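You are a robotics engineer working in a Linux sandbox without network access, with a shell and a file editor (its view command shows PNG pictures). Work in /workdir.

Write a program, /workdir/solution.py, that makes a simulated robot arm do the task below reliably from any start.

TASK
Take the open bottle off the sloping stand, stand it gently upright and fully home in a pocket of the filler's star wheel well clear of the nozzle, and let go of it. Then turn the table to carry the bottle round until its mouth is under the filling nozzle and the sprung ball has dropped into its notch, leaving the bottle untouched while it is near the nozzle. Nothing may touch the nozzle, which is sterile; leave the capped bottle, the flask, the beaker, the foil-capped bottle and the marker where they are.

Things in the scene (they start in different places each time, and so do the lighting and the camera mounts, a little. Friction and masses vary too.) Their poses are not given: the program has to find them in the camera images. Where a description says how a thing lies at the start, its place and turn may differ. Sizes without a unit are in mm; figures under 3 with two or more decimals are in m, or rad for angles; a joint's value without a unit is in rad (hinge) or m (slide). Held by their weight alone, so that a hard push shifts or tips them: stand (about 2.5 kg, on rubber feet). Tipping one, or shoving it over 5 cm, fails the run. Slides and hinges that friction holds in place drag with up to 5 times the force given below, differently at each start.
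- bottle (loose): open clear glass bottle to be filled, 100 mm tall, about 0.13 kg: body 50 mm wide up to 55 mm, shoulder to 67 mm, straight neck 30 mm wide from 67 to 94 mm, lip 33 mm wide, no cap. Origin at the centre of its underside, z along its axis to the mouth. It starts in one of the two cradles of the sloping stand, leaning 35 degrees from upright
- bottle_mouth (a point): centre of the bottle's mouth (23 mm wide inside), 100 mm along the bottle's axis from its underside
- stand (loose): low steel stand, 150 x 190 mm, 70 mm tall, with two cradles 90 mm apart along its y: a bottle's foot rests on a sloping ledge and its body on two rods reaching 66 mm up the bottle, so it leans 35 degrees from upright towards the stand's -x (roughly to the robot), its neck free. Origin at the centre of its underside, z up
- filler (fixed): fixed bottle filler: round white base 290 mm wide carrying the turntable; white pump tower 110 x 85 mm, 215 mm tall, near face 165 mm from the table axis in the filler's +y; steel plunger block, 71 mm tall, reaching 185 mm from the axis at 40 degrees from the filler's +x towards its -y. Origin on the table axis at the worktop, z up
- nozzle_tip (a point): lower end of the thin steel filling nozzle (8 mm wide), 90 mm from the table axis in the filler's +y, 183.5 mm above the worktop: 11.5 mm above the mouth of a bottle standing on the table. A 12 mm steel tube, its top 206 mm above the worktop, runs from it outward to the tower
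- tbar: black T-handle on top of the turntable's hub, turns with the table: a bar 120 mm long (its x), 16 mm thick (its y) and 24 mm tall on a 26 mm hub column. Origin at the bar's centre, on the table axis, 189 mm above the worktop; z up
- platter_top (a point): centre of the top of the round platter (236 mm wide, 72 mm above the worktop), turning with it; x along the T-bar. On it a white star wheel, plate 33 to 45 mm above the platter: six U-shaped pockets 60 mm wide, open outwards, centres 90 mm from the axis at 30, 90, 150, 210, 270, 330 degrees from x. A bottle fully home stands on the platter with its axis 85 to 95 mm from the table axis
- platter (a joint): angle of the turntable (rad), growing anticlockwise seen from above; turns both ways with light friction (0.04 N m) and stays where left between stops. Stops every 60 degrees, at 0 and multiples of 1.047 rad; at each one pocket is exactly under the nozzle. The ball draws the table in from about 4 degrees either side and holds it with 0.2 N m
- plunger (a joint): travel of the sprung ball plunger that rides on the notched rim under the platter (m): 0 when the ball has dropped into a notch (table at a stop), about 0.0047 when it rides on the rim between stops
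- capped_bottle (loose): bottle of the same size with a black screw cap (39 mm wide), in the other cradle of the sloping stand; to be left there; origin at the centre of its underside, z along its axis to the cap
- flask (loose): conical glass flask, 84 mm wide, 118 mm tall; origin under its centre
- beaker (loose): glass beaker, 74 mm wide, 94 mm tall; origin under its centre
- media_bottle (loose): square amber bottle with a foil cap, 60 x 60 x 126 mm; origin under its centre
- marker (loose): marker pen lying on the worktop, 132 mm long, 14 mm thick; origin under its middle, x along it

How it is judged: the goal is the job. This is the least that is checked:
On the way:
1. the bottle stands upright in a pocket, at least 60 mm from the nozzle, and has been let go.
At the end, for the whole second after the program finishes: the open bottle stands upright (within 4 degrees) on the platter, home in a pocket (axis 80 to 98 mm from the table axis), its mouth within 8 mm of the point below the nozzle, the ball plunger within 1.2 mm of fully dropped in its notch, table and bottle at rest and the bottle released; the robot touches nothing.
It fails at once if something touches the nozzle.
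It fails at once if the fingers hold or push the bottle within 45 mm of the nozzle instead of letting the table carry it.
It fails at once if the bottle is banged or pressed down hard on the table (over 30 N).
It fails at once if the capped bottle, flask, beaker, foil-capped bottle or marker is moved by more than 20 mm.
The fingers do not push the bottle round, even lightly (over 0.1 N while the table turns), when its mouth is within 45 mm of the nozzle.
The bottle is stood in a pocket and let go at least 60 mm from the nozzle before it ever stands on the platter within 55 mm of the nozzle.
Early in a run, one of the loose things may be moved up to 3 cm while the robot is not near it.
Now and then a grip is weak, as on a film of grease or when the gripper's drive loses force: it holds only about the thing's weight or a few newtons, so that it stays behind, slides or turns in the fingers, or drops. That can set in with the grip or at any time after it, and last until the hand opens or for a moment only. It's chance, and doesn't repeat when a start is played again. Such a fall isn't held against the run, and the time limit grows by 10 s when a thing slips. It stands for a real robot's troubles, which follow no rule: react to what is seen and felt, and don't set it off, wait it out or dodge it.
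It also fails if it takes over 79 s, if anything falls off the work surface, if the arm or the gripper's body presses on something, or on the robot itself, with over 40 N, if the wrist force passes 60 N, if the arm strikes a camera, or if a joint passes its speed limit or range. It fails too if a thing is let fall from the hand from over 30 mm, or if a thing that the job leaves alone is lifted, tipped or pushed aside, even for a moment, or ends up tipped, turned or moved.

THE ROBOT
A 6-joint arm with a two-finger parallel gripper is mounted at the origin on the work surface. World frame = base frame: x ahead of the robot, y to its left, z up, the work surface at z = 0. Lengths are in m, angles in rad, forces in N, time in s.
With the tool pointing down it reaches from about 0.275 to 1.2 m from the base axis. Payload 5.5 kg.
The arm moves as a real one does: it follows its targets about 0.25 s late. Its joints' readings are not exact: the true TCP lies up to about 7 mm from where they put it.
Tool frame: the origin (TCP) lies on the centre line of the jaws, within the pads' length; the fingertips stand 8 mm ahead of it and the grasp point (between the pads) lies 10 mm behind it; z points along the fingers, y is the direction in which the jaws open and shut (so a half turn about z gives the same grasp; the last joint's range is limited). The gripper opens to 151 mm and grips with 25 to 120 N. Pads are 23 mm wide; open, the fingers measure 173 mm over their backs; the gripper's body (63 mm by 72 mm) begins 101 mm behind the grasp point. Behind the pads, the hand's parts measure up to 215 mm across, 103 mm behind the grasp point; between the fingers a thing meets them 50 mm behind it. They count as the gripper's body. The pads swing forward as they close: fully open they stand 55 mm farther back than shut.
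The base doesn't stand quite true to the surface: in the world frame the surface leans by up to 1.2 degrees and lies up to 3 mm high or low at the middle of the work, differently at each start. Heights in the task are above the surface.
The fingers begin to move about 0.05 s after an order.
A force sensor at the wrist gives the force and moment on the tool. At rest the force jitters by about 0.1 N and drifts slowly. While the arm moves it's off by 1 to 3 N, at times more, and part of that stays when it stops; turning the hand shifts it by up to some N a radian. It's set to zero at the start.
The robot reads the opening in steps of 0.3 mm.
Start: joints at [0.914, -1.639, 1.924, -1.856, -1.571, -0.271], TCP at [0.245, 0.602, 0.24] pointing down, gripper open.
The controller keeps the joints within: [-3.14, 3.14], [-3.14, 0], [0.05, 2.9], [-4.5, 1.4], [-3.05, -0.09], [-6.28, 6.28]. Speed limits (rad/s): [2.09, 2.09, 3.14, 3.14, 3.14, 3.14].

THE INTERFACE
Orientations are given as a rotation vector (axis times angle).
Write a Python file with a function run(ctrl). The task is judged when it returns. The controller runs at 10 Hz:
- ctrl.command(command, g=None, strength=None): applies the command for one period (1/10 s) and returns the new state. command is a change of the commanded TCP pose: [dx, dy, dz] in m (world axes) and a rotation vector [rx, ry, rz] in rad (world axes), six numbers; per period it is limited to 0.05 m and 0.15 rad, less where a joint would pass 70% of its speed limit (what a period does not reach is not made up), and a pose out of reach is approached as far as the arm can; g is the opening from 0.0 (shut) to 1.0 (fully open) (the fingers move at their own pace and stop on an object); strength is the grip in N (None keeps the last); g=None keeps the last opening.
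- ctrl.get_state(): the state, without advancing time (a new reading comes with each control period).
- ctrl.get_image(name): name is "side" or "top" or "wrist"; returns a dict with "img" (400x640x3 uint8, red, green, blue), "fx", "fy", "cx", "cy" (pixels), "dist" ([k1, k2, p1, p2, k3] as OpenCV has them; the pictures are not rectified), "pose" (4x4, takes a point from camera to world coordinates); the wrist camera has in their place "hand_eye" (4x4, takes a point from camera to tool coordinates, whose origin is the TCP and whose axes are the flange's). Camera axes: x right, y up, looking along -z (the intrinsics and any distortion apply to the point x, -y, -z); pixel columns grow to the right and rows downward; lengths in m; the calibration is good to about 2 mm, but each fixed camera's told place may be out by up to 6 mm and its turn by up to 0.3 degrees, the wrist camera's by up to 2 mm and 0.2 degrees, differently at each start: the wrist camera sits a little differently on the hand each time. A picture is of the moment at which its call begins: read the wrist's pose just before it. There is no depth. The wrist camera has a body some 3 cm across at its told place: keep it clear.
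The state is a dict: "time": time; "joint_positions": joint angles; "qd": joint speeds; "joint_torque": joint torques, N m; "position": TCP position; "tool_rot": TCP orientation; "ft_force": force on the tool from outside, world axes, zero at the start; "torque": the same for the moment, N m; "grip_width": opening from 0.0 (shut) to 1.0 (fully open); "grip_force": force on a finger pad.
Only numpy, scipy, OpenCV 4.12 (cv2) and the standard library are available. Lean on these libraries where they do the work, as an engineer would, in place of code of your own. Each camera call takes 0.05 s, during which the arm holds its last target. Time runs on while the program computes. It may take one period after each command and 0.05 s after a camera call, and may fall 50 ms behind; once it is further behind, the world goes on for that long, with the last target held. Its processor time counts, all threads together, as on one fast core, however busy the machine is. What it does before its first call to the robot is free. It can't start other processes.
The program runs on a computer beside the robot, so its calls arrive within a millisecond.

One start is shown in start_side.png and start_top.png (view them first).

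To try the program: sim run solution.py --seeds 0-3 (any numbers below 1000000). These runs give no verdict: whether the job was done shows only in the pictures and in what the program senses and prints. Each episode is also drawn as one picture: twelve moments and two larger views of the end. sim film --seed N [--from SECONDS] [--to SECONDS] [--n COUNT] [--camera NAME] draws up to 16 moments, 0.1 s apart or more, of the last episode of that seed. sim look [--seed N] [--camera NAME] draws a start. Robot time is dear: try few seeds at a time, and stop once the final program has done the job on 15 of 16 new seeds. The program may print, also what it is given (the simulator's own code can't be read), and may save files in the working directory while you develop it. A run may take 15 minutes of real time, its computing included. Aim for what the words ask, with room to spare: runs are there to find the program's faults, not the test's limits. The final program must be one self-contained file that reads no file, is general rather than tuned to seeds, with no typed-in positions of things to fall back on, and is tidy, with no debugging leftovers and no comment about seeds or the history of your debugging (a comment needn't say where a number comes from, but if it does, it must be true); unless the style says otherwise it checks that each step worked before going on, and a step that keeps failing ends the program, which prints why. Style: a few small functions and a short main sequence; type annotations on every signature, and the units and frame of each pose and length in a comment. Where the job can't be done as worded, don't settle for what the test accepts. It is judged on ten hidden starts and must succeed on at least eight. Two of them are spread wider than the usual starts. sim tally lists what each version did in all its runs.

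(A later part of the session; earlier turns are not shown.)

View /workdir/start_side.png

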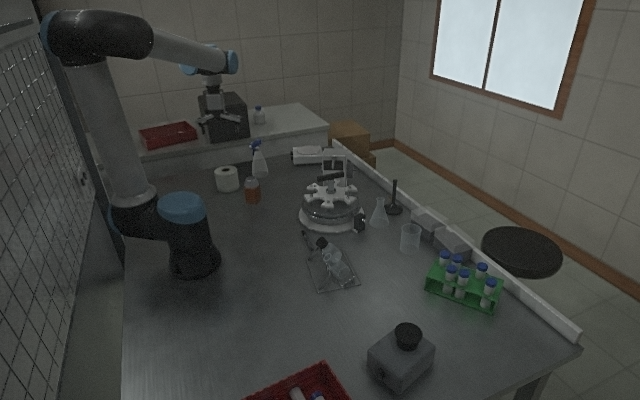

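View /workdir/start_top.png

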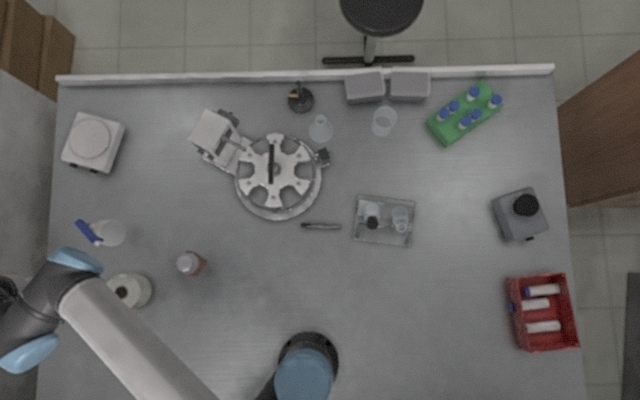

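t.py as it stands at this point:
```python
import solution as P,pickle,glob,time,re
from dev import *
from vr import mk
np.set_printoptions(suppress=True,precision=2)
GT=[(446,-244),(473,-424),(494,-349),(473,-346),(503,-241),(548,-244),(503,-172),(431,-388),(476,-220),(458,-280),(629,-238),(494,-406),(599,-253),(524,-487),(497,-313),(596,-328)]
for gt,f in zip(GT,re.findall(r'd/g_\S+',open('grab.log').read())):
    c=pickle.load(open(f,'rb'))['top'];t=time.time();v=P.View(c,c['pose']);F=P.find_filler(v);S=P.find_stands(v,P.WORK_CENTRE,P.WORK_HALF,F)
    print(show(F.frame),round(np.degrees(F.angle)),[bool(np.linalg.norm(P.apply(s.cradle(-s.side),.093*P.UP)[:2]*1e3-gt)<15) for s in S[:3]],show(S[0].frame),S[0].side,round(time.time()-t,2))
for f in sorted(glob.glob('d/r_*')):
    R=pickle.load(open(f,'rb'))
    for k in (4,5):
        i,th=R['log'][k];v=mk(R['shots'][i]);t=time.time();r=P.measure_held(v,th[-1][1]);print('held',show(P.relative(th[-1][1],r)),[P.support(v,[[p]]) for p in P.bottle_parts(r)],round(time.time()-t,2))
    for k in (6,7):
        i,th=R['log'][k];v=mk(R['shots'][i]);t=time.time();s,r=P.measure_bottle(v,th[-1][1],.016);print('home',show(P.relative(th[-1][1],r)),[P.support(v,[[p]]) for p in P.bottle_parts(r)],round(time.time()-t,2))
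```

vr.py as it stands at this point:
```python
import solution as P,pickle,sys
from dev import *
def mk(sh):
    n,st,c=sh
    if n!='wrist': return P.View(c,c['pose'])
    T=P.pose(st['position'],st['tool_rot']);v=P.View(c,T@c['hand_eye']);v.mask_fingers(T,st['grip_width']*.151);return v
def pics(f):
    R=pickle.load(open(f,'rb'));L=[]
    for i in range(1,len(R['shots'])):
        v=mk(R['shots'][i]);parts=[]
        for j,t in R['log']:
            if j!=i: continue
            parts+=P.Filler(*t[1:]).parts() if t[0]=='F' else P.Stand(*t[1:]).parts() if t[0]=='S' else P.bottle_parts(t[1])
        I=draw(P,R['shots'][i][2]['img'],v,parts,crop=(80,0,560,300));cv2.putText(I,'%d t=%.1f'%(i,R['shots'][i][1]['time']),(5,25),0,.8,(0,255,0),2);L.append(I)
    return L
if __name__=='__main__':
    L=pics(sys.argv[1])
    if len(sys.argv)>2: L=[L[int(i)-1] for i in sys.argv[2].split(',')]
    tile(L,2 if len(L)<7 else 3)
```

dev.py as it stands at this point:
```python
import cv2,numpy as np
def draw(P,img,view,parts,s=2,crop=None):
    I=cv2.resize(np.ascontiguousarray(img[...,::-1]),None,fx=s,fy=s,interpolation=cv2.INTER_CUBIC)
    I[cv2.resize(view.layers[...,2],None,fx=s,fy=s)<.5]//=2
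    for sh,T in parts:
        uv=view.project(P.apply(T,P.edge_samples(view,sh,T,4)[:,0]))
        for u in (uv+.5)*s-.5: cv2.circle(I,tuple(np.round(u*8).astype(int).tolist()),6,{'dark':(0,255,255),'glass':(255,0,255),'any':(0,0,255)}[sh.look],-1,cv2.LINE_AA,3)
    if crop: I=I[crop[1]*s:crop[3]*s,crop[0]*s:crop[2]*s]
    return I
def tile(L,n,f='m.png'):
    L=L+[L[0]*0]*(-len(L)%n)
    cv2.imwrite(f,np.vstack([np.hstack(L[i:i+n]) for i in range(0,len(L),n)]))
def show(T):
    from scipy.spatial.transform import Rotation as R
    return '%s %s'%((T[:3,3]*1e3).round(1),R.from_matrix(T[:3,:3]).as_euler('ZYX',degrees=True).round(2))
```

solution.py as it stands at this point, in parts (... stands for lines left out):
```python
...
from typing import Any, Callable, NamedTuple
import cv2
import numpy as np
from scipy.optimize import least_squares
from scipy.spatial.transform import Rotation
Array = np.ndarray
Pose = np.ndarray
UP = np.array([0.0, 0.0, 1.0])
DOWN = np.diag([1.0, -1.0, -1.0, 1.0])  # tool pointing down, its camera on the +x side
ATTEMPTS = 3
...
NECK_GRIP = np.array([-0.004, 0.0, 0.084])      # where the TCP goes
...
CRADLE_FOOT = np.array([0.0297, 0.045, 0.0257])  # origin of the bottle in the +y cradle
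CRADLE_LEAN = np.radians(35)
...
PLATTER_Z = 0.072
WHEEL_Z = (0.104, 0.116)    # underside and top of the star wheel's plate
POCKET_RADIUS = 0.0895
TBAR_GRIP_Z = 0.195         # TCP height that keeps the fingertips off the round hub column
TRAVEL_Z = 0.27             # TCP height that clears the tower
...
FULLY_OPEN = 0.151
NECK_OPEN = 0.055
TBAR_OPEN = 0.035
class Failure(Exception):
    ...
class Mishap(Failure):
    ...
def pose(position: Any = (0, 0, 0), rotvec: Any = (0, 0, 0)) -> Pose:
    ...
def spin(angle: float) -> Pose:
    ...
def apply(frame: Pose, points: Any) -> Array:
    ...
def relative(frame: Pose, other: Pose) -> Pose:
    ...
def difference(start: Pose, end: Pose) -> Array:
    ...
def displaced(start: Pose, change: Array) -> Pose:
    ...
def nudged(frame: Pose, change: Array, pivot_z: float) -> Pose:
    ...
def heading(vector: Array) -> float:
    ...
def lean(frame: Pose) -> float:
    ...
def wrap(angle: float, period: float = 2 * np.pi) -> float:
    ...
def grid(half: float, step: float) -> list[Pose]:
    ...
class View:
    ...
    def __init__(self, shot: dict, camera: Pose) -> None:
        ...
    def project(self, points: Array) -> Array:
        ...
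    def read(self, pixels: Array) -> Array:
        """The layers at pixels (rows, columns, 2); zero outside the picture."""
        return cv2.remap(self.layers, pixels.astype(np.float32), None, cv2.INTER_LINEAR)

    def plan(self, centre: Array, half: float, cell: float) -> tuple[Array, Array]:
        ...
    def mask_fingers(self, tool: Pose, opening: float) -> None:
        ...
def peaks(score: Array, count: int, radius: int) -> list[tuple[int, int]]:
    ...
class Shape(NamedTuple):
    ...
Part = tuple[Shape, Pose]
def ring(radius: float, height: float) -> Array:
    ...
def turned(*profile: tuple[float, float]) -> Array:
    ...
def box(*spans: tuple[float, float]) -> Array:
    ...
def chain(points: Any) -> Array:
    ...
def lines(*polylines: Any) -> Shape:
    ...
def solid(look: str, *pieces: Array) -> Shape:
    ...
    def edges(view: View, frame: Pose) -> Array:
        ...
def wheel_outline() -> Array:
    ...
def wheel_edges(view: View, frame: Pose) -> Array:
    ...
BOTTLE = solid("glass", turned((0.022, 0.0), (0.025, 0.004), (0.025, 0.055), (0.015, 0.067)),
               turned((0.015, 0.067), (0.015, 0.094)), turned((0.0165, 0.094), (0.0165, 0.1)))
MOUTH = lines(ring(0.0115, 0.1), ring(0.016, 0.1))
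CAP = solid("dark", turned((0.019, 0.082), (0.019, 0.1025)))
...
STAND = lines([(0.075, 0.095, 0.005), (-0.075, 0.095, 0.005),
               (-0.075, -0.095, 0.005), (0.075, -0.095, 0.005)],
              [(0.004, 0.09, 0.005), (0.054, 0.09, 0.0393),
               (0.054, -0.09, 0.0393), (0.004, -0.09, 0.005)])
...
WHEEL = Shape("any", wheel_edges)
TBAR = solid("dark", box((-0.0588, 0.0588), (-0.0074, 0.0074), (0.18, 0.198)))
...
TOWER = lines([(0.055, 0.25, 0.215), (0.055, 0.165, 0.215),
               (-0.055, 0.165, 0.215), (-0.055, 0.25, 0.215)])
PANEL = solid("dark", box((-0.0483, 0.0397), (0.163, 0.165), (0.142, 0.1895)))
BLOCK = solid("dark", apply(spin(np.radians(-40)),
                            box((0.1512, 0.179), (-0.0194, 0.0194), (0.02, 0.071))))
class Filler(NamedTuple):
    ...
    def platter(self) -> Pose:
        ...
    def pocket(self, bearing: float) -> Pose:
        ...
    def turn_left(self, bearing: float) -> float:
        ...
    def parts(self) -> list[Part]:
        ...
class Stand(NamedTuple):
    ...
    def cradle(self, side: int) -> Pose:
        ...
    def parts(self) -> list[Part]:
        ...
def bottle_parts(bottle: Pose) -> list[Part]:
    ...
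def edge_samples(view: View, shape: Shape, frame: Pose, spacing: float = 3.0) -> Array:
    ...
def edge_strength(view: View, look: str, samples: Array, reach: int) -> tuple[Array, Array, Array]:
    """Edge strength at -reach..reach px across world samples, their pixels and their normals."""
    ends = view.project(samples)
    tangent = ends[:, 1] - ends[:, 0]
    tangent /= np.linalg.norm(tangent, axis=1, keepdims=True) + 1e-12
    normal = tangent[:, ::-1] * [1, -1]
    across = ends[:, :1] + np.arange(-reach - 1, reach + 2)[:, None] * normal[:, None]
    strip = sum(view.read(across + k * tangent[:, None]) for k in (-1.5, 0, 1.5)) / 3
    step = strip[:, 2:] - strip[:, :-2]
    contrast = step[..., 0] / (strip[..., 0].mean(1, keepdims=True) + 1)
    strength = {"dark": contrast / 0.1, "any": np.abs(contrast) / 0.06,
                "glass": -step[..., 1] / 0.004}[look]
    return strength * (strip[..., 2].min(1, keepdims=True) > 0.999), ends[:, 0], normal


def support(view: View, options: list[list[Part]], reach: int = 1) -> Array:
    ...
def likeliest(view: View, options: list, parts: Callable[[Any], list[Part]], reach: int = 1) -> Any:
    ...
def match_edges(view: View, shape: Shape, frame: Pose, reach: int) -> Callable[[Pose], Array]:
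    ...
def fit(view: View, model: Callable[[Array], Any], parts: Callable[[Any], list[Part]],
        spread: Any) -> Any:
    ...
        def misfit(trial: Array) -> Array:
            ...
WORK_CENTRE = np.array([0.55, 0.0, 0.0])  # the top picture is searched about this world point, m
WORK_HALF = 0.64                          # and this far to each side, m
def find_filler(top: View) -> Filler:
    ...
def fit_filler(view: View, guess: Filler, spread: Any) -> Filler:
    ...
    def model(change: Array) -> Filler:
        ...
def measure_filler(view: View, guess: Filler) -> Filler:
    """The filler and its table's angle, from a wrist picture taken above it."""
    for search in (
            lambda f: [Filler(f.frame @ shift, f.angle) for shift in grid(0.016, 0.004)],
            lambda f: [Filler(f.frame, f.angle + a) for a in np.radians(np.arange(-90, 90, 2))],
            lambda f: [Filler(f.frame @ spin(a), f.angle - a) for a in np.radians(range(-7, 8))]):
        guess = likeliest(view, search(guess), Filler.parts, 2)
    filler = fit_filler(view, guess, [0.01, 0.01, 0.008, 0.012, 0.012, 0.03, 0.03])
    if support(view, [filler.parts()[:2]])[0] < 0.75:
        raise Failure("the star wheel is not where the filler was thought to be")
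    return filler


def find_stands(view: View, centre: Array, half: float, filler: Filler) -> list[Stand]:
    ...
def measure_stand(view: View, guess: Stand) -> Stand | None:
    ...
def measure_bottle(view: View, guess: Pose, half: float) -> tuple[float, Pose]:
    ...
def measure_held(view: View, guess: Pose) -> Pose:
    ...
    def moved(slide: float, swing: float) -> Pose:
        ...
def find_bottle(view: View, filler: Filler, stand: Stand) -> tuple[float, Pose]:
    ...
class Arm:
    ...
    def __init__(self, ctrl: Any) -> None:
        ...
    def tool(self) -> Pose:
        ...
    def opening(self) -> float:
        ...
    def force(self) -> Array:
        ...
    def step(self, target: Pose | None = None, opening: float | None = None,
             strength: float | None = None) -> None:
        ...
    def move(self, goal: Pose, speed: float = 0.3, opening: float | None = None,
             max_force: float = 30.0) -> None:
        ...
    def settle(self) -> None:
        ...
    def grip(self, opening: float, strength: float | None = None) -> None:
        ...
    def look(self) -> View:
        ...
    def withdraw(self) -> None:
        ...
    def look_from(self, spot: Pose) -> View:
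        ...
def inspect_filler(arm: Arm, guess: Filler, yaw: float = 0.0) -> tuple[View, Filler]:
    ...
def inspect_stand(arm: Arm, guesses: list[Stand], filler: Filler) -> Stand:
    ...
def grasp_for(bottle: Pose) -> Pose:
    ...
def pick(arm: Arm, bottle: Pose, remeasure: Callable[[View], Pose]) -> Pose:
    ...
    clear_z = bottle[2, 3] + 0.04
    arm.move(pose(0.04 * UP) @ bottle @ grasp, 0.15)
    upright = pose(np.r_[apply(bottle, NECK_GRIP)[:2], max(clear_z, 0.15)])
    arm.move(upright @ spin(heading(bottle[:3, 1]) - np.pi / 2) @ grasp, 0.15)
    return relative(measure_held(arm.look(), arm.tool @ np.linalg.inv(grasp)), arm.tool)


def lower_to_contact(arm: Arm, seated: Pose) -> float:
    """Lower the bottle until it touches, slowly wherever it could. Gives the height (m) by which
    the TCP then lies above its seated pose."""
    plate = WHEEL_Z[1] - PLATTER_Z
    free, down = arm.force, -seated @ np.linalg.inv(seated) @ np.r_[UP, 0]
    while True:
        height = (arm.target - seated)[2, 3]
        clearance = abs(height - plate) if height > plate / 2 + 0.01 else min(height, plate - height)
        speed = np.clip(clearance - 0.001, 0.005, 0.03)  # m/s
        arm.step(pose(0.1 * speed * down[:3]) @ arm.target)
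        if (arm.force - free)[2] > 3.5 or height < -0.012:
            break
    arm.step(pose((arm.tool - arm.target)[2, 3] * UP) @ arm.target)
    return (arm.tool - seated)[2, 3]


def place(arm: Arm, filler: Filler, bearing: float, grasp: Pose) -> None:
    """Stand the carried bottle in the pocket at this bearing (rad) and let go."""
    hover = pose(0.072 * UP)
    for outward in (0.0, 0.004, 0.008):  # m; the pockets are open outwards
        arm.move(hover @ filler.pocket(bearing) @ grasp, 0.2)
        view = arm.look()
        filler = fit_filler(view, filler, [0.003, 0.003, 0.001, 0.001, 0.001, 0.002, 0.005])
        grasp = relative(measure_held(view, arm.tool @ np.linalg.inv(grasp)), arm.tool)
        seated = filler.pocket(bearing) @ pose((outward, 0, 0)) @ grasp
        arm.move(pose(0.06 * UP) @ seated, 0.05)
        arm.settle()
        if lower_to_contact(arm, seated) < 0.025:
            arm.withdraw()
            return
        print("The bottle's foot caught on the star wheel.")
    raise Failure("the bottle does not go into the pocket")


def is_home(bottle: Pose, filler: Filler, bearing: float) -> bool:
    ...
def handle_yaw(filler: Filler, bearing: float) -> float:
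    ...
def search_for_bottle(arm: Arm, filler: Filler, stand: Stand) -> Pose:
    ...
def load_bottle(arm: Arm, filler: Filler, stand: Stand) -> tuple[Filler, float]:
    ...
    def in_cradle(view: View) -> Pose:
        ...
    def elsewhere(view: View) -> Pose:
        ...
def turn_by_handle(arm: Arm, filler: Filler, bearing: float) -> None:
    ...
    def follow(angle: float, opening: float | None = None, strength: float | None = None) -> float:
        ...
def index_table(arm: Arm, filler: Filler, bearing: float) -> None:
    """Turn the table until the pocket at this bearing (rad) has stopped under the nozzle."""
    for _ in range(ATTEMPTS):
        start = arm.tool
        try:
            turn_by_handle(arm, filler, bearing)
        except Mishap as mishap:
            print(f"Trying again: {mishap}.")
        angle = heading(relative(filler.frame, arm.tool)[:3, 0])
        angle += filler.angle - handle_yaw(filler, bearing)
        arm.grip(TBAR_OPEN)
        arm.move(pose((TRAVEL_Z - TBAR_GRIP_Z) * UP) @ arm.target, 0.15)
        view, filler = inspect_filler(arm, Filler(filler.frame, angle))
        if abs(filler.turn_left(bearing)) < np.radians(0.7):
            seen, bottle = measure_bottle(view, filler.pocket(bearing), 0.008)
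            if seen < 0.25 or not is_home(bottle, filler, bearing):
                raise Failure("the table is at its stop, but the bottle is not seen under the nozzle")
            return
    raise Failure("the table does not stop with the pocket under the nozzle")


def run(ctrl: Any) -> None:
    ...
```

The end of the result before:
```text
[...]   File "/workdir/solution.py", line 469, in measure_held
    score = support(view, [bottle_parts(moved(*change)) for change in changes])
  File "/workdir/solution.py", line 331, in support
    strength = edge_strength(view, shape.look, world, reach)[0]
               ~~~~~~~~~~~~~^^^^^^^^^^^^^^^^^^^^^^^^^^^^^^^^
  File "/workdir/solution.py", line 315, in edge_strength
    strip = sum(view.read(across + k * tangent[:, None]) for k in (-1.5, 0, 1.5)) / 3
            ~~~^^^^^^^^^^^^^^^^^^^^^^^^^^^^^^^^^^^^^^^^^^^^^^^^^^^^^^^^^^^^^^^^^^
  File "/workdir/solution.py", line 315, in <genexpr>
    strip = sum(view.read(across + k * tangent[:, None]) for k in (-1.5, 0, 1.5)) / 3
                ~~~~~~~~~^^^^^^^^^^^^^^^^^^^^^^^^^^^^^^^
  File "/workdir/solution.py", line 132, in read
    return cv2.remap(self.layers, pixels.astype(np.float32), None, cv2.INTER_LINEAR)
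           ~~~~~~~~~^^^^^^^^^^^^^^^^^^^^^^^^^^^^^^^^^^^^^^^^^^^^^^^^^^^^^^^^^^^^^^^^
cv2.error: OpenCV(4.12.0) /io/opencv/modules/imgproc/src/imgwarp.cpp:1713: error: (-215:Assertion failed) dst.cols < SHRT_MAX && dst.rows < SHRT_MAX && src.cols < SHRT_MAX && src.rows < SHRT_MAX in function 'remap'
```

```bash
cd /workdir; python3 - <<'E'
s=open('solution.py').read()
s=s.replace('''        return cv2.remap(self.layers, pixels.astype(np.float32), None, cv2.INTER_LINEAR)
''','''        batches = np.array_split(pixels.astype(np.float32), len(pixels) // 30000 + 1)  # remap's limit
        return np.vstack([cv2.remap(self.layers, b, None, cv2.INTER_LINEAR) for b in batches])
''')
s=s.replace("    free, down = arm.force, -seated @ np.linalg.inv(seated) @ np.r_[UP, 0]\n","    free = arm.force\n")
s=s.replace("        clearance = abs(height - plate) if height > plate / 2 + 0.01 else min(height, plate - height)\n","        clearance = min(abs(height - plate), height)\n")
s=s.replace("pose(0.1 * speed * down[:3])","pose(-0.1 * speed * up)").replace("def lower_to_contact(arm: Arm, seated: Pose)","def lower_to_contact(arm: Arm, seated: Pose, up: Array)").replace("lower_to_contact(arm, seated) <","lower_to_contact(arm, seated, filler.frame[:3, 2]) <")
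s=s.replace("arm.move(pose(0.06 * UP) @ seated, 0.05)","arm.move(pose(0.06 * filler.frame[:3, 2]) @ seated, 0.05)")
s=s.replace("        start = arm.tool\n","")
open('solution.py','w').write(s)
E
python3 t.py | tail -16
```

```text
held [-2.5 -0.7 -2.4] [-0.    1.48 -0.01] [array([0.47], dtype=float32), array([0.45], dtype=float32)] 0.15
held [-1.  -0.6 -1.1] [0.   0.7  0.18] [array([0.33], dtype=float32), array([0.48], dtype=float32)] 0.16
home [-0.8  0.5 -0.2] [-0.67 -0.03  0.05] [array([0.6], dtype=float32), array([0.77], dtype=float32)] 0.1
home [ -4.9 -23.   -0.2] [-0.   -0.05 -0.03] [array([0.55], dtype=float32), array([0.74], dtype=float32)] 0.1
held [ 0.8  0.3 -0.6] [ 0.   -0.12 -0.21] [array([0.42], dtype=float32), array([0.52], dtype=float32)] 0.15
held [ 2.   0.5 -0.1] [-0.   -0.72  0.02] [array([0.21], dtype=float32), array([0.49], dtype=float32)] 0.16
home [2.1 0.4 0.4] [-0.72 -0.03  0.01] [array([0.41], dtype=float32), array([0.73], dtype=float32)] 0.1
home [-1.2 -4.8  0.2] [-0.03 -0.   -0.03] [array([0.16], dtype=float32), array([0.78], dtype=float32)] 0.1
held [-0.9 -1.1 -1.3] [-0.    0.69 -0.04] [array([0.34], dtype=float32), array([0.36], dtype=float32)] 0.15
held [ 0.1 -1.  -0.1] [-0.   -0.01  0.04] [array([0.26], dtype=float32), array([0.48], dtype=float32)] 0.15
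home [2.  0.5 0.2] [-0.15  0.01  0.09] [array([0.73], dtype=float32), array([0.83], dtype=float32)] 0.09
home [ 1.1 -0.8  0. ] [0.1 0.  0. ] [array([0.45], dtype=float32), array([0.81], dtype=float32)] 0.09
held [-0.6 -0.5  0.2] [0.   0.15 0.17] [array([0.34], dtype=float32), array([0.45], dtype=float32)] 0.13
held [-0.6 -0.9 -0.2] [0.   0.17 0.19] [array([0.35], dtype=float32), array([0.5], dtype=float32)] 0.12
home [-1.6 -0.3  0. ] [-0.34 -0.03  0.1 ] [array([0.75], dtype=float32), array([0.79], dtype=float32)] 0.07
home [-1.3 -1.1 -0.2] [ 0.27 -0.02  0.1 ] [array([0.72], dtype=float32), array([0.78], dtype=float32)] 0.08
```

```bash
cd /workdir; cat solution.py wrap.py > try.py; time sim run try.py --seeds 2-7 | grep -v drawn
```

```text
seed 2: ran (43.04 s, 0.54 s of it while the program computed)
  peaks (forces smoothed over 0.04 s; joint_speed as a share of its limit): {'wrist_N': 16.15, 'joint_speed': 0.59}
  printed:
    3.4 F [480.9 155.    7.1] [-38.9  -0.2   1. ] ang 33.95 [0.98 1.   0.79 0.7 ]
    6.0 S [ 502.6 -404.    -2.7] [-17.9  -0.6  -0.4] -1 [0.9  0.99 0.86]
    7.4 S [ 503.  -403.1   -1.8] [-18.5  -0.6   0.6] -1 [0.83 0.99 0.87]
    12.2 held [-0.4 -0.4 -0.9] [-0.   0.5 -0. ] [0.51 0.44]
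    15.3 F [481.2 154.1   8.5] [-38.8  -0.2   1. ] ang 33.95 [0.51 0.18 0.   0.57]
    15.3 held [1.  0.  0.8] [ 0.  -0.5 -0. ] [0.37 0.53]
    24.1 contact at -0.2 mm
    27.8 F [483.  157.5   7.6] [-38.6   0.5   0.9] ang 33.64 [0.98 1.   0.46 0.71]
    27.8 bottle [475.6  66.   77.8] [-96.2   1.    0.2] vs guess [ 1.   0.7 -0.1] [0.92 0.87]
    41.6 F [481.  155.1   7.1] [-38.9  -0.3   1.1] ang 180.17 [0.98 1.   0.8  0.61]
    41.6 bottle [535.9 224.7  80.8] [52.2 -1.  -0.2] vs guess [ 0.5  0.3 -0. ] [0.71 0.86]
    Done: the bottle stands under the nozzle.
    d/q_26149685.pkl
seed 3: ran (50.91 s, 0.91 s of it while the program computed)
  peaks (forces smoothed over 0.04 s; joint_speed as a share of its limit): {'wrist_N': 20.55, 'joint_speed': 0.54}
  printed:
    3.4 F [609.5 142.    7.2] [-14.9  -1.5   0.9] ang 15.01 [0.99 0.99 0.82 0.76]
    5.9 S [ 477.9 -397.8    1.6] [-30.4  -1.6   0.9] -1 [0.86 0.99 0.98]
    7.4 S [ 477.1 -398.1    0.2] [-30.2  -1.6   0.9] -1 [0.87 1.   0.96]
    10.0 WEAK 18.3 28.8
    Trying again: the bottle slipped out of the fingers.
    10.6 weak over 0.0 7.0
    13.3 bottle [ 479.3 -451.3   27.6] [-31.  -36.6   1.1] vs guess [-0.5 -0.1  0.5] [0.98 0.75]
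    13.3 bottle [ 224.8 -744.3   29.5] [ 130.4  -90.  -179.9] vs guess [ 0.  -9.4 -7.5] [0.51 0.64]
    13.3 bottle [ 239.7 -600.5   29.4] [ 33.  -90.  -32.2] vs guess [-0.  -4.4 -1.9] [0.42 0.25]
    13.3 bottle [ 102.5 -612.7   29.4] [-165.6  -90.    -1.5] vs guess [ 0.   4.8 -6.1] [0.43 0.21]
    13.3 bottle [ 199.5 -581.2   29.3] [ 19.2 -90.  158.6] vs guess [-0.1 -6.9 -6.3] [0.37 0.2 ]
    15.0 bottle [ 479.4 -451.9   27.1] [-31.  -36.4   1.1] vs guess [-0.  -0.5 -0.5] [0.96 0.75]
    19.9 held [-1.3 -0.3 -1.5] [-0.   0.7 -0.1] [0.56 0.45]
    23.0 F [608.4 140.1   7.8] [-15.   -1.5   0.9] ang 15.32 [0.57 0.09 0.   0.76]
    23.0 held [ 1.2 -0.3  0.9] [ 0.  -0.5 -0.2] [0.44 0.57]
    31.4 contact at 1.1 mm
    35.1 F [608.8 142.5   7.3] [-14.6  -1.3   0.6] ang 14.66 [0.95 0.99 0.76 0.72]
    35.1 bottle [607.7  53.3  79. ] [-89.7   0.2   1.4] vs guess [-0.6  0.4  0.1] [0.66 0.91]
    49.5 F [609.5 142.3   7.4] [-14.9  -1.6   1. ] ang 180.11 [0.98 1.   0.81 0.76]
    49.5 bottle [630.2 227.4  80.9] [74.6 -1.  -1.6] vs guess [-0.6 -0.3 -0.1] [0.5  0.86]
    Done: the bottle stands under the nozzle.
    d/q_26613211.pkl
seed 4: ran (41.86 s, 0.56 s of it while the program computed)
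  peaks (forces smoothed over 0.04 s; joint_speed as a share of its limit): {'wrist_N': 19.71, 'joint_speed': 0.58}
  printed:
    3.5 F [505.1 118.6   5.7] [-39.1   0.1  -0.5] ang 33.91 [0.96 1.   0.83 0.79]
    5.4 S [ 539.  -205.7    3.7] [-3.2  0.6 -0.3] 1 [0.91 0.99 0.96]
    6.8 S [ 539.3 -206.3    4.4] [-3.   0.9 -0.7] 1 [0.82 0.98 0.97]
    11.5 held [-2.1  0.8 -3.7] [-0.   1.6  0. ] [0.39 0.31]
    14.0 F [504.3 117.5   6.3] [-39.1   0.1  -0.5] ang 34.08 [0.53 0.21 0.   0.74]
    14.0 held [ 4.2 -1.   2.6] [-0.  -2.6  0. ] [0.54 0.55]
    23.0 contact at -1.3 mm
    26.7 F [504.3 120.    6.9] [-38.9   0.3  -0.5] ang 33.80 [0.99 0.99 0.53 0.82]
    26.7 bottle [497.8  30.5  79.2] [-94.3  -0.3  -0.5] vs guess [ 0.5  0.7 -0. ] [0.77 0.85]
    40.4 F [505.1 119.    5.8] [-39.1   0.2  -0.3] ang 179.87 [0.98 1.   0.82 0.78]
    40.4 bottle [562.  188.8  77.3] [50.9  0.2  0.2] vs guess [ 0.2  0.3 -0.1] [0.87 0.83]
    Done: the bottle stands under the nozzle.
    d/q_30205209.pkl
seed 5: ran (43.13 s, 0.53 s of it while the program computed)
  peaks (forces smoothed over 0.04 s; joint_speed as a share of its limit): {'wrist_N': 17.29, 'joint_speed': 0.57}
  printed:
    3.2 F [525.2 198.4   7.8] [-29.4   0.1   1. ] ang 13.61 [0.97 0.99 0.79 0.69]
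    5.6 S [ 589.4 -287.6   -1.6] [10.7 -0.8 -0.7] -1 [0.91 0.99 0.92]
    7.0 S [ 588.7 -286.3   -2.8] [10.3 -0.6  0.5] -1 [0.8  0.99 0.92]
    11.8 held [-0.3 -0.5 -0.1] [0.  0.5 0.1] [0.53 0.53]
    14.7 F [523.1 197.7   7.6] [-29.5   0.2   1.1] ang 13.44 [0.51 0.08 0.   0.69]
    14.7 held [1.5 0.4 0.5] [-0.  -0.6  0.1] [0.3  0.56]
    23.4 contact at 0.2 mm
    27.1 F [522.9 202.6   8.3] [-29.    0.5   1.1] ang 13.19 [0.99 1.   0.73 0.7 ]
    27.1 bottle [497.9 116.1  78.9] [-105.7    1.2   -0.2] vs guess [-1.  -0.7  0.4] [0.48 0.83]
    41.7 F [525.4 198.4   7.8] [-29.5   0.1   1.1] ang 180.15 [0.97 1.   0.86 0.43]
    41.7 bottle [569.3 274.2  81.4] [61.2 -1.   0. ] vs guess [-0.6 -1.1  0. ] [-0.09  0.85]
    Done: the bottle stands under the nozzle.
    d/q_27334783.pkl
seed 6: ran (40.62 s, 0.52 s of it while the program computed)
  peaks (forces smoothed over 0.04 s; joint_speed as a share of its limit): {'wrist_N': 17.79, 'joint_speed': 0.51}
  printed:
    3.2 F [520.3 120.9   8.9] [-24.9   0.6  -0.2] ang 48.17 [0.95 0.99 0.78 0.74]
    5.1 S [ 505.7 -224.2    7.3] [-27.3   0.6   0.3] -1 [0.84 1.   0.97]
    6.5 S [ 504.7 -224.7    5. ] [-27.    0.8  -0.1] -1 [0.79 0.98 0.97]
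    11.3 held [ 1.5 -0.4 -1. ] [-0.  -0.9  0.1] [0.47 0.44]
    13.5 F [520.9 118.8   9.8] [-24.9   0.6  -0.1] ang 48.23 [0.51 0.1  0.   0.6 ]
    13.5 held [ 1.7 -0.1  0.8] [-0.  -0.4  0.2] [0.56 0.55]
    22.4 contact at -0.9 mm
    26.2 F [519.7 122.5  10.3] [-24.5   0.8  -0.3] ang 47.87 [0.99 1.   0.51 0.83]
    26.2 bottle [556.4  40.4  81.7] [-66.9   0.4  -0.6] vs guess [-0.   0.3  0. ] [0.9  0.74]
    39.2 F [521.1 121.3   8.9] [-25.    0.3   0.2] ang 180.15 [0.92 1.   0.83 0.63]
    39.2 bottle [558.8 202.2  81.1] [65.7 -0.2  0.4] vs guess [ 0.1  0.1 -0. ] [0.8  0.86]
    Done: the bottle stands under the nozzle.
    d/q_28566462.pkl
seed 7: ran (43.12 s, 0.52 s of it while the program computed)
  peaks (forces smoothed over 0.04 s; joint_speed as a share of its limit): {'wrist_N': 15.21, 'joint_speed': 0.54}
  printed:
    3.3 F [551.6 287.7  13.6] [-32.   -0.1   1.3] ang 22.64 [1.   1.   0.76 0.78]
    6.2 S [ 465.1 -350.6    0.1] [-16.4   1.5   0.5] 1 [0.87 0.99 0.89]
    7.7 S [ 465.7 -351.2    1.8] [-16.4   1.6   0. ] 1 [0.82 0.98 0.91]
    12.3 held [-0.5 -0.2 -3.6] [-0.   0.3 -0.1] [0.52 0.4 ]
    15.4 F [550.9 286.6  13.6] [-32.1  -0.1   1.3] ang 22.87 [0.56 0.18 0.   0.91]
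    15.4 held [1.1 0.2 1.1] [ 0.  -0.6 -0. ] [0.52 0.48]
    23.9 contact at 1.2 mm
    27.6 F [552.  288.3  13.6] [-31.8  -0.    1.3] ang 22.53 [0.95 1.   0.79 0.8 ]
    27.6 bottle [536.7 199.3  83.9] [-100.1    1.1    0.6] vs guess [-0.7 -0.   0.1] [0.89 0.89]
    41.7 F [551.8 287.9  13.6] [-32.1  -0.3   1.4] ang 180.08 [1.   1.   0.81 0.72]
    41.7 bottle [598.1 361.8  87.7] [59.8 -1.5 -0.1] vs guess [-0.4 -0.4 -0.1] [0.68 0.82]
    Done: the bottle stands under the nozzle.
    d/q_24123280.pkl
6 run

real	2m24.021s
user	0m0.047s
sys	0m0.008s
```

```bash
cd /workdir; python3 vr.py d/q_26613211.pkl; python3 -c "
import pickle,numpy as np
np.set_printoptions(suppress=True,precision=2)
for s in pickle.load(open('d/q_26613211.pkl','rb'))['states'][86:108]: print(round(s['time'],1),(s['position']*1e3).round(1),s['ft_force'],round(s['grip_width']*151,1),round(s['grip_force'],1))"; ls -t pics | head -3
```

View /workdir/m.png

```text
9.2 [ 432.  -425.6   94.3] [-0.42 -0.38 -0.51] 55.0 0.0
9.3 [ 432.4 -425.8   92.6] [-0.68 -0.37 -0.4 ] 55.0 0.0
9.4 [ 432.6 -425.9   91.8] [-0.53 -0.35 -0.51] 55.0 0.0
9.5 [ 432.7 -426.    91.4] [-0.29 -0.38 -0.36] 55.0 0.0
9.6 [ 432.7 -426.    91.2] [-0.35 -0.2  -0.48] 48.6 0.0
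9.7 [ 432.7 -426.    91.1] [-0.22 -0.41 -0.44] 32.7 0.0
9.8 [ 432.8 -426.1   91.5] [-7.26  9.13 15.11] 27.1 48.7
9.9 [ 432.8 -426.1   91.5] [-6.98  8.9  14.89] 27.1 48.7
10.0 [ 432.7 -426.    91.4] [ 0.69 -0.12 -1.88] 28.8 18.3
10.1 [ 431.7 -425.4   92.5] [ 0.15 -0.01 -1.45] 29.6 6.1
10.2 [ 429.2 -424.    96.2] [ 1.16 -1.28 -1.4 ] 29.6 5.3
10.3 [ 425.6 -422.   102. ] [-0.11 -0.39 -1.01] 29.6 4.0
10.4 [ 422.1 -420.1  107.8] [-1.14 -0.38 -1.52] 29.1 5.3
10.5 [ 419.7 -418.9  113.8] [-0.18  0.14 -0.39] 10.9 0.0
10.6 [ 418.4 -418.2  121.5] [-0.75 -0.53 -0.96] 7.0 0.0
10.7 [ 417.8 -418.   128. ] [ 0.21  0.02 -0.74] 23.2 0.0
10.8 [ 417.5 -417.7  131.7] [-0.29  0.04 -0.42] 39.1 0.0
10.9 [ 417.3 -417.5  133.5] [-0.2  -0.33 -0.05] 54.2 0.0
11.0 [ 417.2 -417.4  134.4] [-0.17 -0.32 -0.33] 55.0 0.0
11.1 [ 417.1 -417.4  134.8] [ 0.12 -0.39 -0.76] 55.0 0.0
11.2 [ 417.  -417.3  135.1] [-0.23 -0.21 -0.86] 55.0 0.0
11.3 [ 416.5 -417.   137.3] [ 0.08 -0.5  -1.43] 55.0 0.0
film_54_7.png
film_54_6.png
film_54_5.png
```

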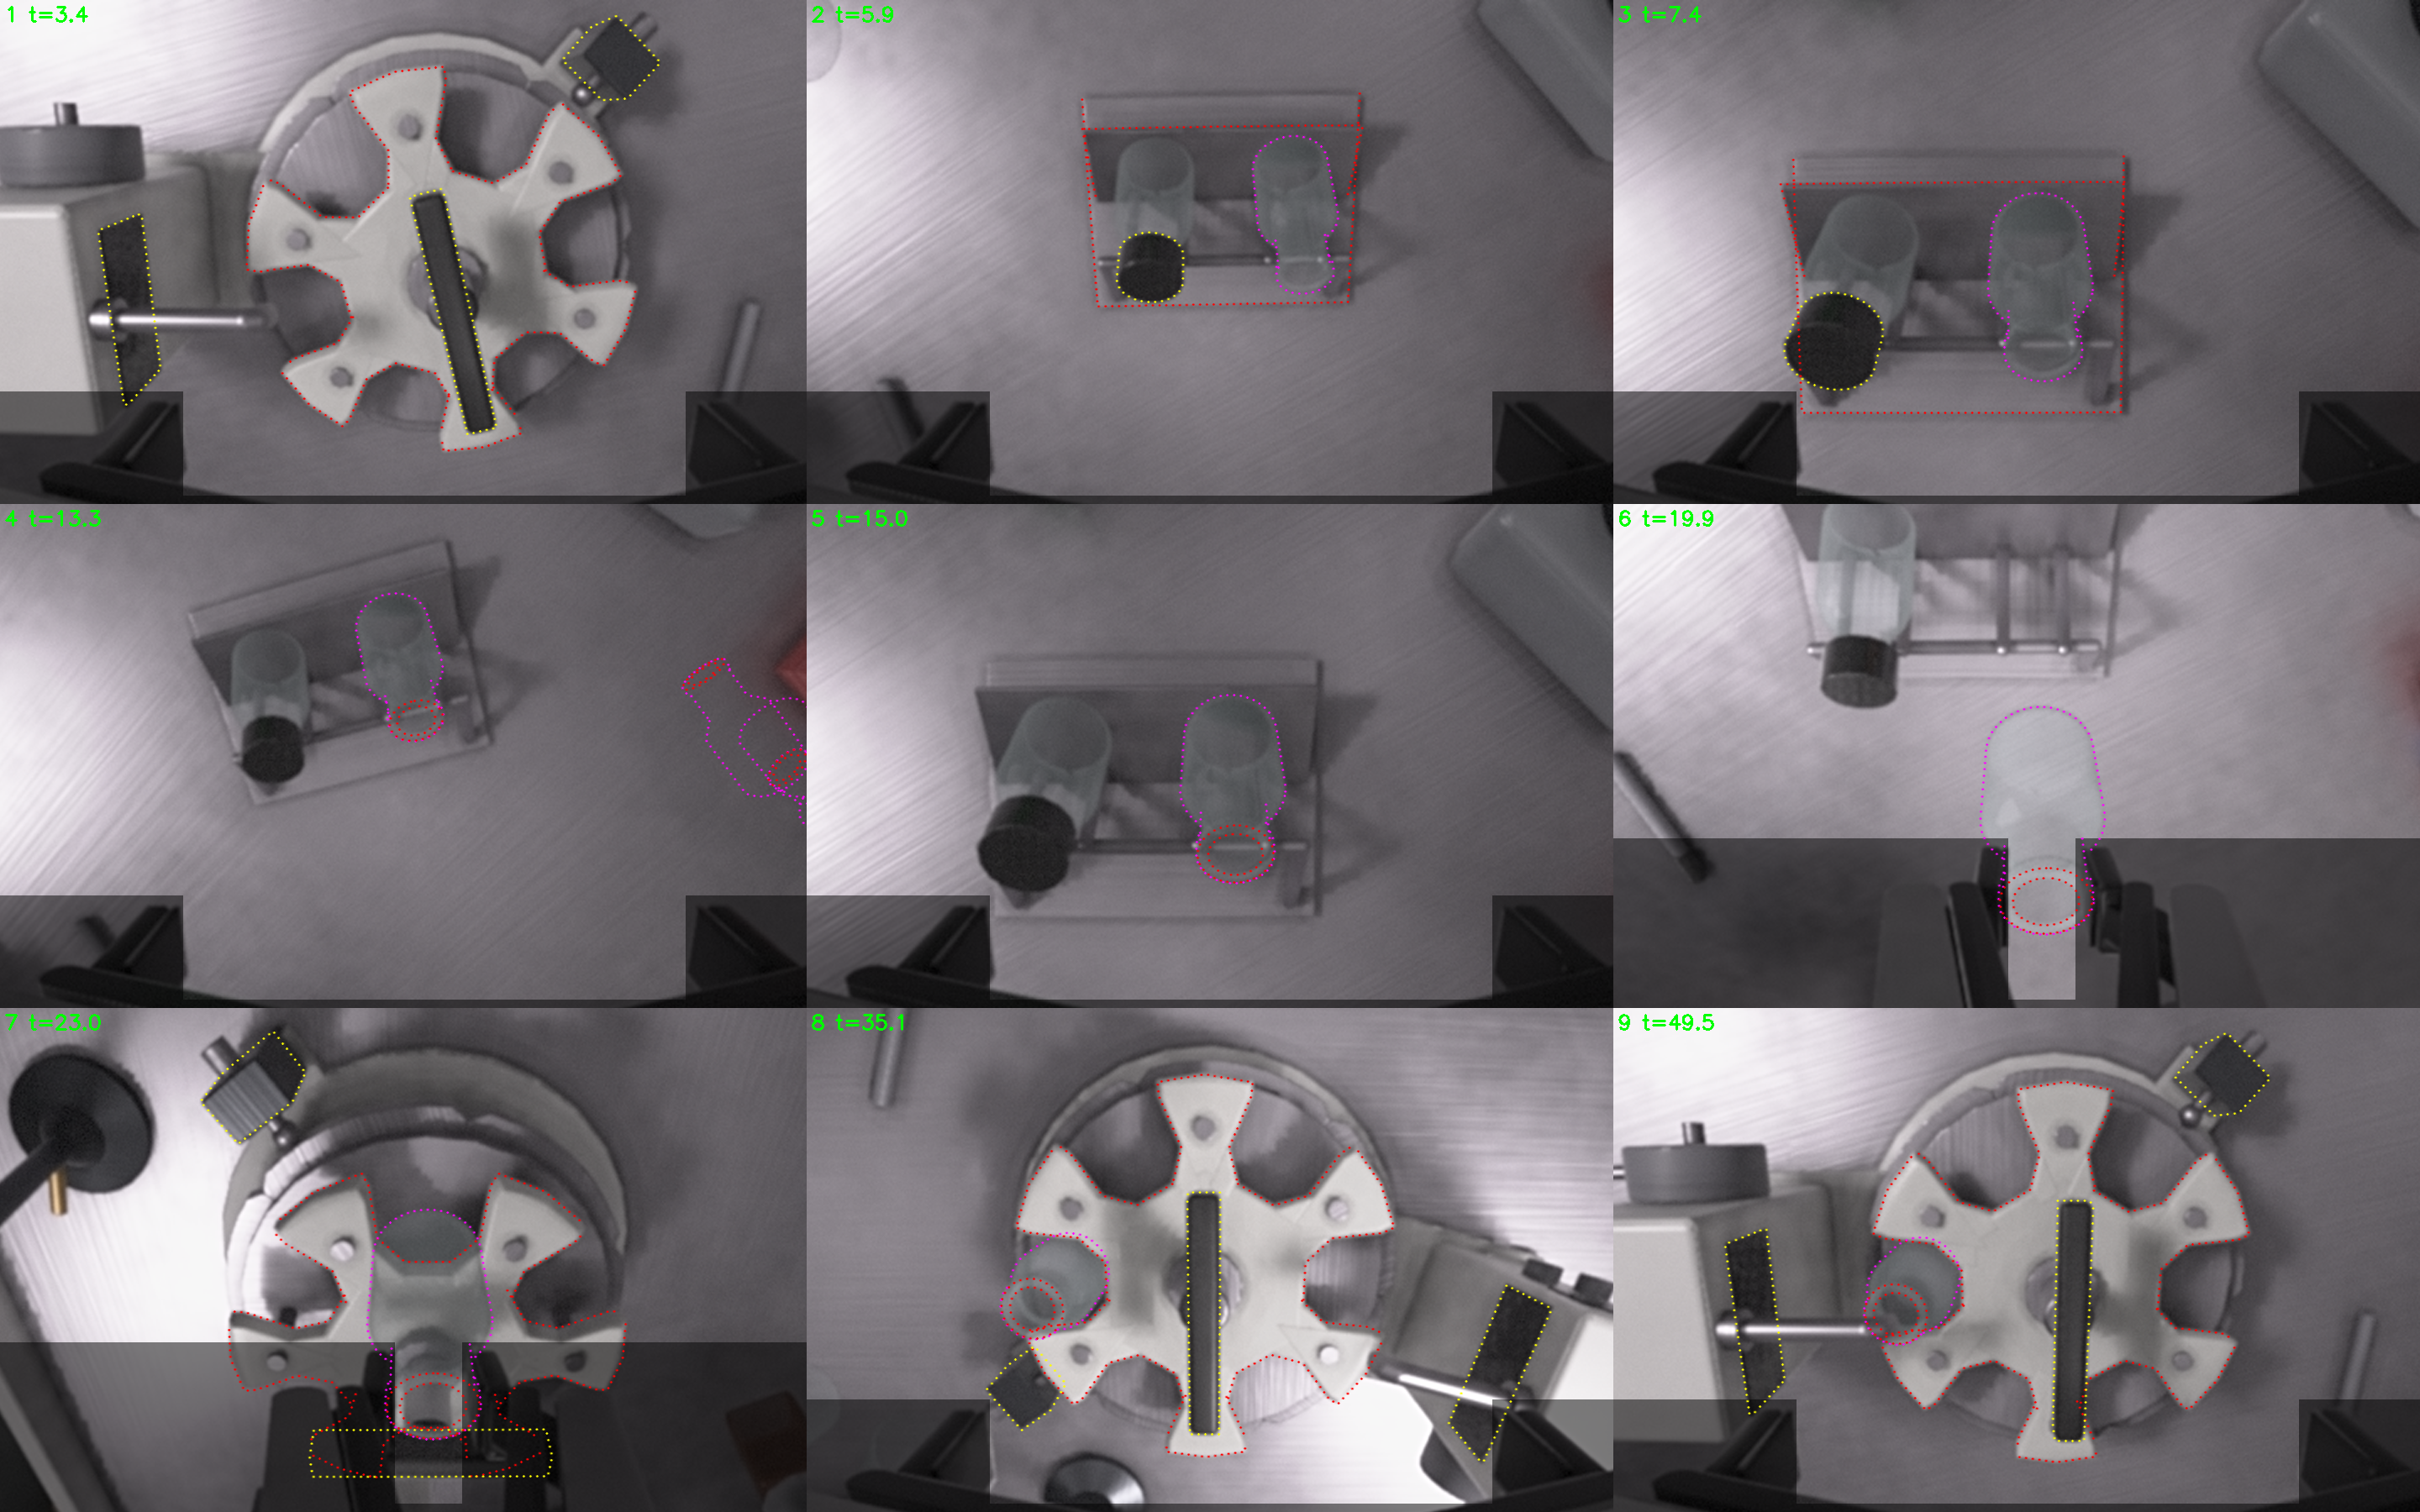

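```bash
cd /workdir; python3 - <<'E'
s=open('solution.py').read()
old=s[s.index("    strip = sum(view.read("):s.index("    return strength * (strip")]
new='''    behind, middle, ahead = (view.read(across + k * tangent[:, None]) for k in (-1.5, 0, 1.5))
    strip = (behind + middle + ahead) / 3
    scale = np.dstack([0.07 * (strip[..., 0].mean(1) + 1), np.full(len(strip), 0.004)])[0, :, None]
    outward = (strip[:, 2:, :2] - strip[:, :-2, :2]) / scale
    crossing = 0.67 * np.abs(ahead - behind)[:, 1:-1, :2] / scale  # edges that run another way
    strength = {"dark": outward[..., 0] - crossing[..., 0],
                "any": np.abs(outward[..., 0]) - crossing[..., 0],
                "glass": -outward[..., 1] - crossing[..., 1]}[look]
'''
open('sol2.py','w').write(s.replace(old,new))
E
cat > t.py <<'E'
import pickle,glob,sys,importlib
from dev import *
np.set_printoptions(suppress=True,precision=2,linewidth=220)
for m in ('solution','sol2'):
  P=importlib.import_module(m);print(m)
  def mk(sh):
    n,st,c=sh;T=P.pose(st['position'],st['tool_rot']);v=P.View(c,T@c['hand_eye']);v.mask_fingers(T,st['grip_width']*.151);return v
  for f in sorted(glob.glob('d/[qr]_*')):
    R=pickle.load(open(f,'rb'))
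    L=[(i,t if isinstance(t[0],str) else t[0]) for i,t in R['log']];L=[(i,t) for i,t in L if t[0]=='F']
    for i,t in L[-2:]:
        v=mk(R['shots'][i]);F=P.measure_filler(v,P.Filler(*t[1:]));o=[]
        for b in (270,30,90,150,210,330):
            s,B=P.measure_bottle(v,F.pocket(np.radians(b)),.012);o.append([P.support(v,[[p]])[0] for p in P.bottle_parts(B)])
        o=np.array(o);print(o[0],'empty max',o[1:].max(0),'sum %.2f vs %.2f'%(o[0].mean(),o[1:].mean(1).max()),np.array([P.support(v,[[p]])[0] for p in F.parts()]),round(np.degrees(F.angle),2))
E
python3 t.py
```

```text
solution
[0.89 0.89] empty max [0.29 0.75] sum 0.89 vs 0.52 [0.95 1.   0.79 0.8 ] 22.53
[0.68 0.82] empty max [0.19 0.69] sum 0.75 vs 0.43 [1.   1.   0.81 0.71] 180.08
[0.92 0.87] empty max [0.24 0.84] sum 0.89 vs 0.49 [0.98 1.   0.46 0.71] 33.63
[0.71 0.86] empty max [0.18 0.78] sum 0.78 vs 0.48 [0.98 1.   0.8  0.61] 180.17
[0.66 0.91] empty max [0.2  0.77] sum 0.78 vs 0.49 [0.95 0.99 0.76 0.72] 14.66
[0.5  0.86] empty max [0.19 0.77] sum 0.68 vs 0.47 [0.98 1.   0.81 0.76] 180.12
[0.48 0.83] empty max [0.18 0.74] sum 0.65 vs 0.46 [0.99 1.   0.73 0.7 ] 13.18
[0.02 0.77] empty max [0.42 0.79] sum 0.40 vs 0.44 [0.97 1.   0.86 0.44] 180.16
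[0.9  0.74] empty max [0.21 0.65] sum 0.82 vs 0.39 [0.99 1.   0.51 0.83] 47.86
[0.8  0.86] empty max [0.18 0.6 ] sum 0.83 vs 0.38 [0.92 1.   0.83 0.63] 180.16
[0.77 0.85] empty max [0.22 0.66] sum 0.81 vs 0.39 [0.99 0.99 0.54 0.82] 33.79
[0.87 0.83] empty max [0.19 0.61] sum 0.85 vs 0.34 [0.98 1.   0.82 0.78] 179.87
[0.57 0.79] empty max [0.26 0.76] sum 0.68 vs 0.45 [0.99 1.   0.28 0.77] 41.54
Traceback (most recent call last):
  File "/workdir/t.py", line 12, in <module>
    v=mk(R['shots'][i]);F=P.measure_filler(v,P.Filler(*t[1:]));o=[]
                          ~~~~~~~~~~~~~~~~^^^^^^^^^^^^^^^^^^^^
  File "/workdir/solution.py", line 417, in measure_filler
    raise Failure("the star wheel is not where the filler was thought to be")
solution.Failure: the star wheel is not where the filler was thought to be
```

```bash
cd /workdir; python3 - <<'E'
for f in ('solution.py','sol2.py'):
    s=open(f).read()
    a=s.index("    for search in (\n");b=s.index("    filler = fit_filler(view, guess, [0.01")
    s=s[:a]+'''    def best(options: list[Filler]) -> Filler:
        return likeliest(view, options, Filler.parts, 2)

    def shifted(f: Filler) -> Filler:
        return best([Filler(f.frame @ shift, f.angle) for shift in grid(0.016, 0.004)])

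    def table_turned(f: Filler) -> Filler:
        return best([Filler(f.frame, f.angle + a) for a in np.radians(range(-90, 90, 2))])

    def tower_turned(f: Filler) -> Filler:
        return best([Filler(f.frame @ spin(a), f.angle - a) for a in np.radians(range(-7, 8))])

    guess = tower_turned(best([table_turned(shifted(guess)), shifted(table_turned(guess))]))
'''+s[b:]
    s=s.replace("[0] < 0.75:","[0] < 0.6:")
    open(f,'w').write(s)
E
sed -i "s/('solution','sol2')/('sol2',)/" t.py; python3 t.py
```

```text
sol2
[0.82 0.71] empty max [0.27 0.46] sum 0.77 vs 0.29 [0.86 1.   0.74 0.62] 22.53
[0.55 0.5 ] empty max [0.14 0.47] sum 0.53 vs 0.21 [0.99 0.99 0.73 0.53] 180.09
[0.87 0.68] empty max [0.09 0.65] sum 0.78 vs 0.27 [0.94 1.   0.34 0.57] 33.66
[0.59 0.43] empty max [0.03 0.53] sum 0.51 vs 0.28 [0.96 0.99 0.74 0.45] 180.18
[0.56 0.76] empty max [0.02 0.46] sum 0.66 vs 0.18 [0.9  0.99 0.7  0.64] 14.67
[0.26 0.58] empty max [-0.07  0.44] sum 0.42 vs 0.14 [0.93 0.99 0.75 0.62] 180.09
[0.37 0.63] empty max [0.02 0.3 ] sum 0.50 vs 0.14 [0.96 1.   0.66 0.6 ] 13.14
[-0.24  0.54] empty max [0.17 0.45] sum 0.15 vs 0.14 [0.93 0.99 0.78 0.25] 180.15
[0.85 0.55] empty max [-0.03  0.34] sum 0.70 vs 0.12 [0.96 0.99 0.48 0.76] 47.85
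[0.62 0.55] empty max [-0.04  0.37] sum 0.59 vs 0.11 [0.83 0.97 0.76 0.46] 180.14
[0.68 0.62] empty max [-0.    0.43] sum 0.65 vs 0.12 [0.96 0.98 0.46 0.7 ] 33.8
[0.67 0.53] empty max [0.04 0.37] sum 0.60 vs 0.14 [0.94 0.99 0.77 0.64] 179.85
[0.47 0.51] empty max [0.14 0.4 ] sum 0.49 vs 0.18 [0.96 0.98 0.23 0.59] 41.49
[0.49 0.76] empty max [0.03 0.39] sum 0.62 vs 0.17 [0.86 0.77 0.68 0.42] 162.69
[0.29 0.43] empty max [-0.01  0.46] sum 0.36 vs 0.16 [0.97 0.98 0.62 0.65] 23.07
[0.02 0.42] empty max [0.14 0.32] sum 0.22 vs 0.14 [0.91 0.99 0.73 0.35] 180.55
[0.57 0.61] empty max [0.13 0.59] sum 0.59 vs 0.33 [0.89 0.99 0.19 0.48] 37.97
[0.35 0.43] empty max [0.11 0.43] sum 0.39 vs 0.23 [0.88 0.98 0.72 0.43] 180.61
[0.62 0.53] empty max [0.42 0.45] sum 0.57 vs 0.41 [0.92 0.99 0.6  0.68] 13.93
[0.59 0.35] empty max [0.33 0.43] sum 0.47 vs 0.37 [0.84 0.98 0.72 0.55] 180.55
```

```bash
cd /workdir; cp sol2.py solution.py; cat > t.py <<'E'
import pickle,glob,sys,importlib
from dev import *
from vr import *
np.set_printoptions(suppress=True,precision=2,linewidth=220)
def gr(v,B):
    pts=P.apply(B,P.turned((.012,.03),(.015,.045),(.006,.04)));t=v.read(v.project(pts)[None])[0];L=v.layers[::8,::8]
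    return np.median(t[:,1])-np.median(L[...,1][L[...,2]>0])
for f in sorted(glob.glob('d/[qr]_*')):
    R=pickle.load(open(f,'rb'))
    L=[(i,t if isinstance(t[0],str) else t[0]) for i,t in R['log']]
    for i,t in [x for x in L if x[1][0]=='S'][:1]:
        v=mk(R['shots'][i]);S=P.Stand(*t[1:]);print('stand',gr(v,S.cradle(S.side))*100,np.array([P.support(v,[[p]])[0] for p in S.parts()+[(P.MOUTH,S.cradle(S.side))]]))
    for i,t in [x for x in L if x[1][0]=='F'][-2:]:
        v=mk(R['shots'][i]);F=P.measure_filler(v,P.Filler(*t[1:]))
        print('    ',np.array([gr(v,F.pocket(np.radians(b)))*100 for b in (270,30,90,150,210,330)]))
E
python3 t.py
```

```text
stand 2.5276759 [0.75 0.99 0.82 0.67]
     [ 2.1   1.08 -0.02 -0.01 -0.04 -0.  ]
     [ 1.77 -0.07 -0.1  -0.18 -0.22 -0.11]
stand 2.2009232 [0.8  0.99 0.79 0.6 ]
     [ 2.18 -0.02 -0.19 -0.08 -0.08 -0.03]
     [ 1.46 -0.06 -0.03 -0.03 -0.06 -0.08]
stand 3.7979147 [0.76 0.99 0.96 0.6 ]
     [ 3.48  0.72 -0.13 -0.06 -0.01 -0.1 ]
     [ 3.46 -0.16 -0.15 -0.18 -0.31 -0.21]
stand 2.570802 [0.82 0.99 0.87 0.6 ]
     [ 2.32 -0.06 -0.14 -0.17 -0.11 -0.09]
     [ 0.99 -0.26 -0.23 -0.16 -0.2   2.69]
stand 2.5788715 [0.68 1.   0.92 0.63]
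     [ 3.4  -0.04 -0.06 -0.08 -0.11 -0.02]
     [ 2.99 -0.13 -0.12 -0.1  -0.07 -0.11]
stand 3.4415312 [0.8  0.99 0.92 0.75]
     [ 3.37  0.07  0.12  0.01 -0.05  0.05]
     [ 3.9  -0.08 -0.14 -0.07 -0.07 -0.02]
stand 1.4742905 [0.77 1.   0.67 0.58]
     [ 1.46 -0.05 -0.06 -0.14 -0.03 -0.01]
     [ 1.03 -0.24 -0.15 -0.2  -0.2   0.97]
stand 1.3191009 [0.76 0.99 0.6  0.73]
     [1.46 0.24 0.22 0.03 0.24 0.01]
     [0.83 0.01 0.31 0.29 0.25 0.65]
stand 0.7277626 [0.66 0.99 0.35 0.53]
     [ 0.79  0.04 -0.03 -0.06 -0.02  0.1 ]
     [ 0.28  0.   -0.05 -0.01  0.01 -0.05]
stand 1.1089101 [0.74 1.   0.34 0.46]
     [ 0.83 -0.01 -0.02  0.04  0.03 -0.  ]
     [ 0.39 -0.01 -0.02 -0.01  0.02  0.12]
```

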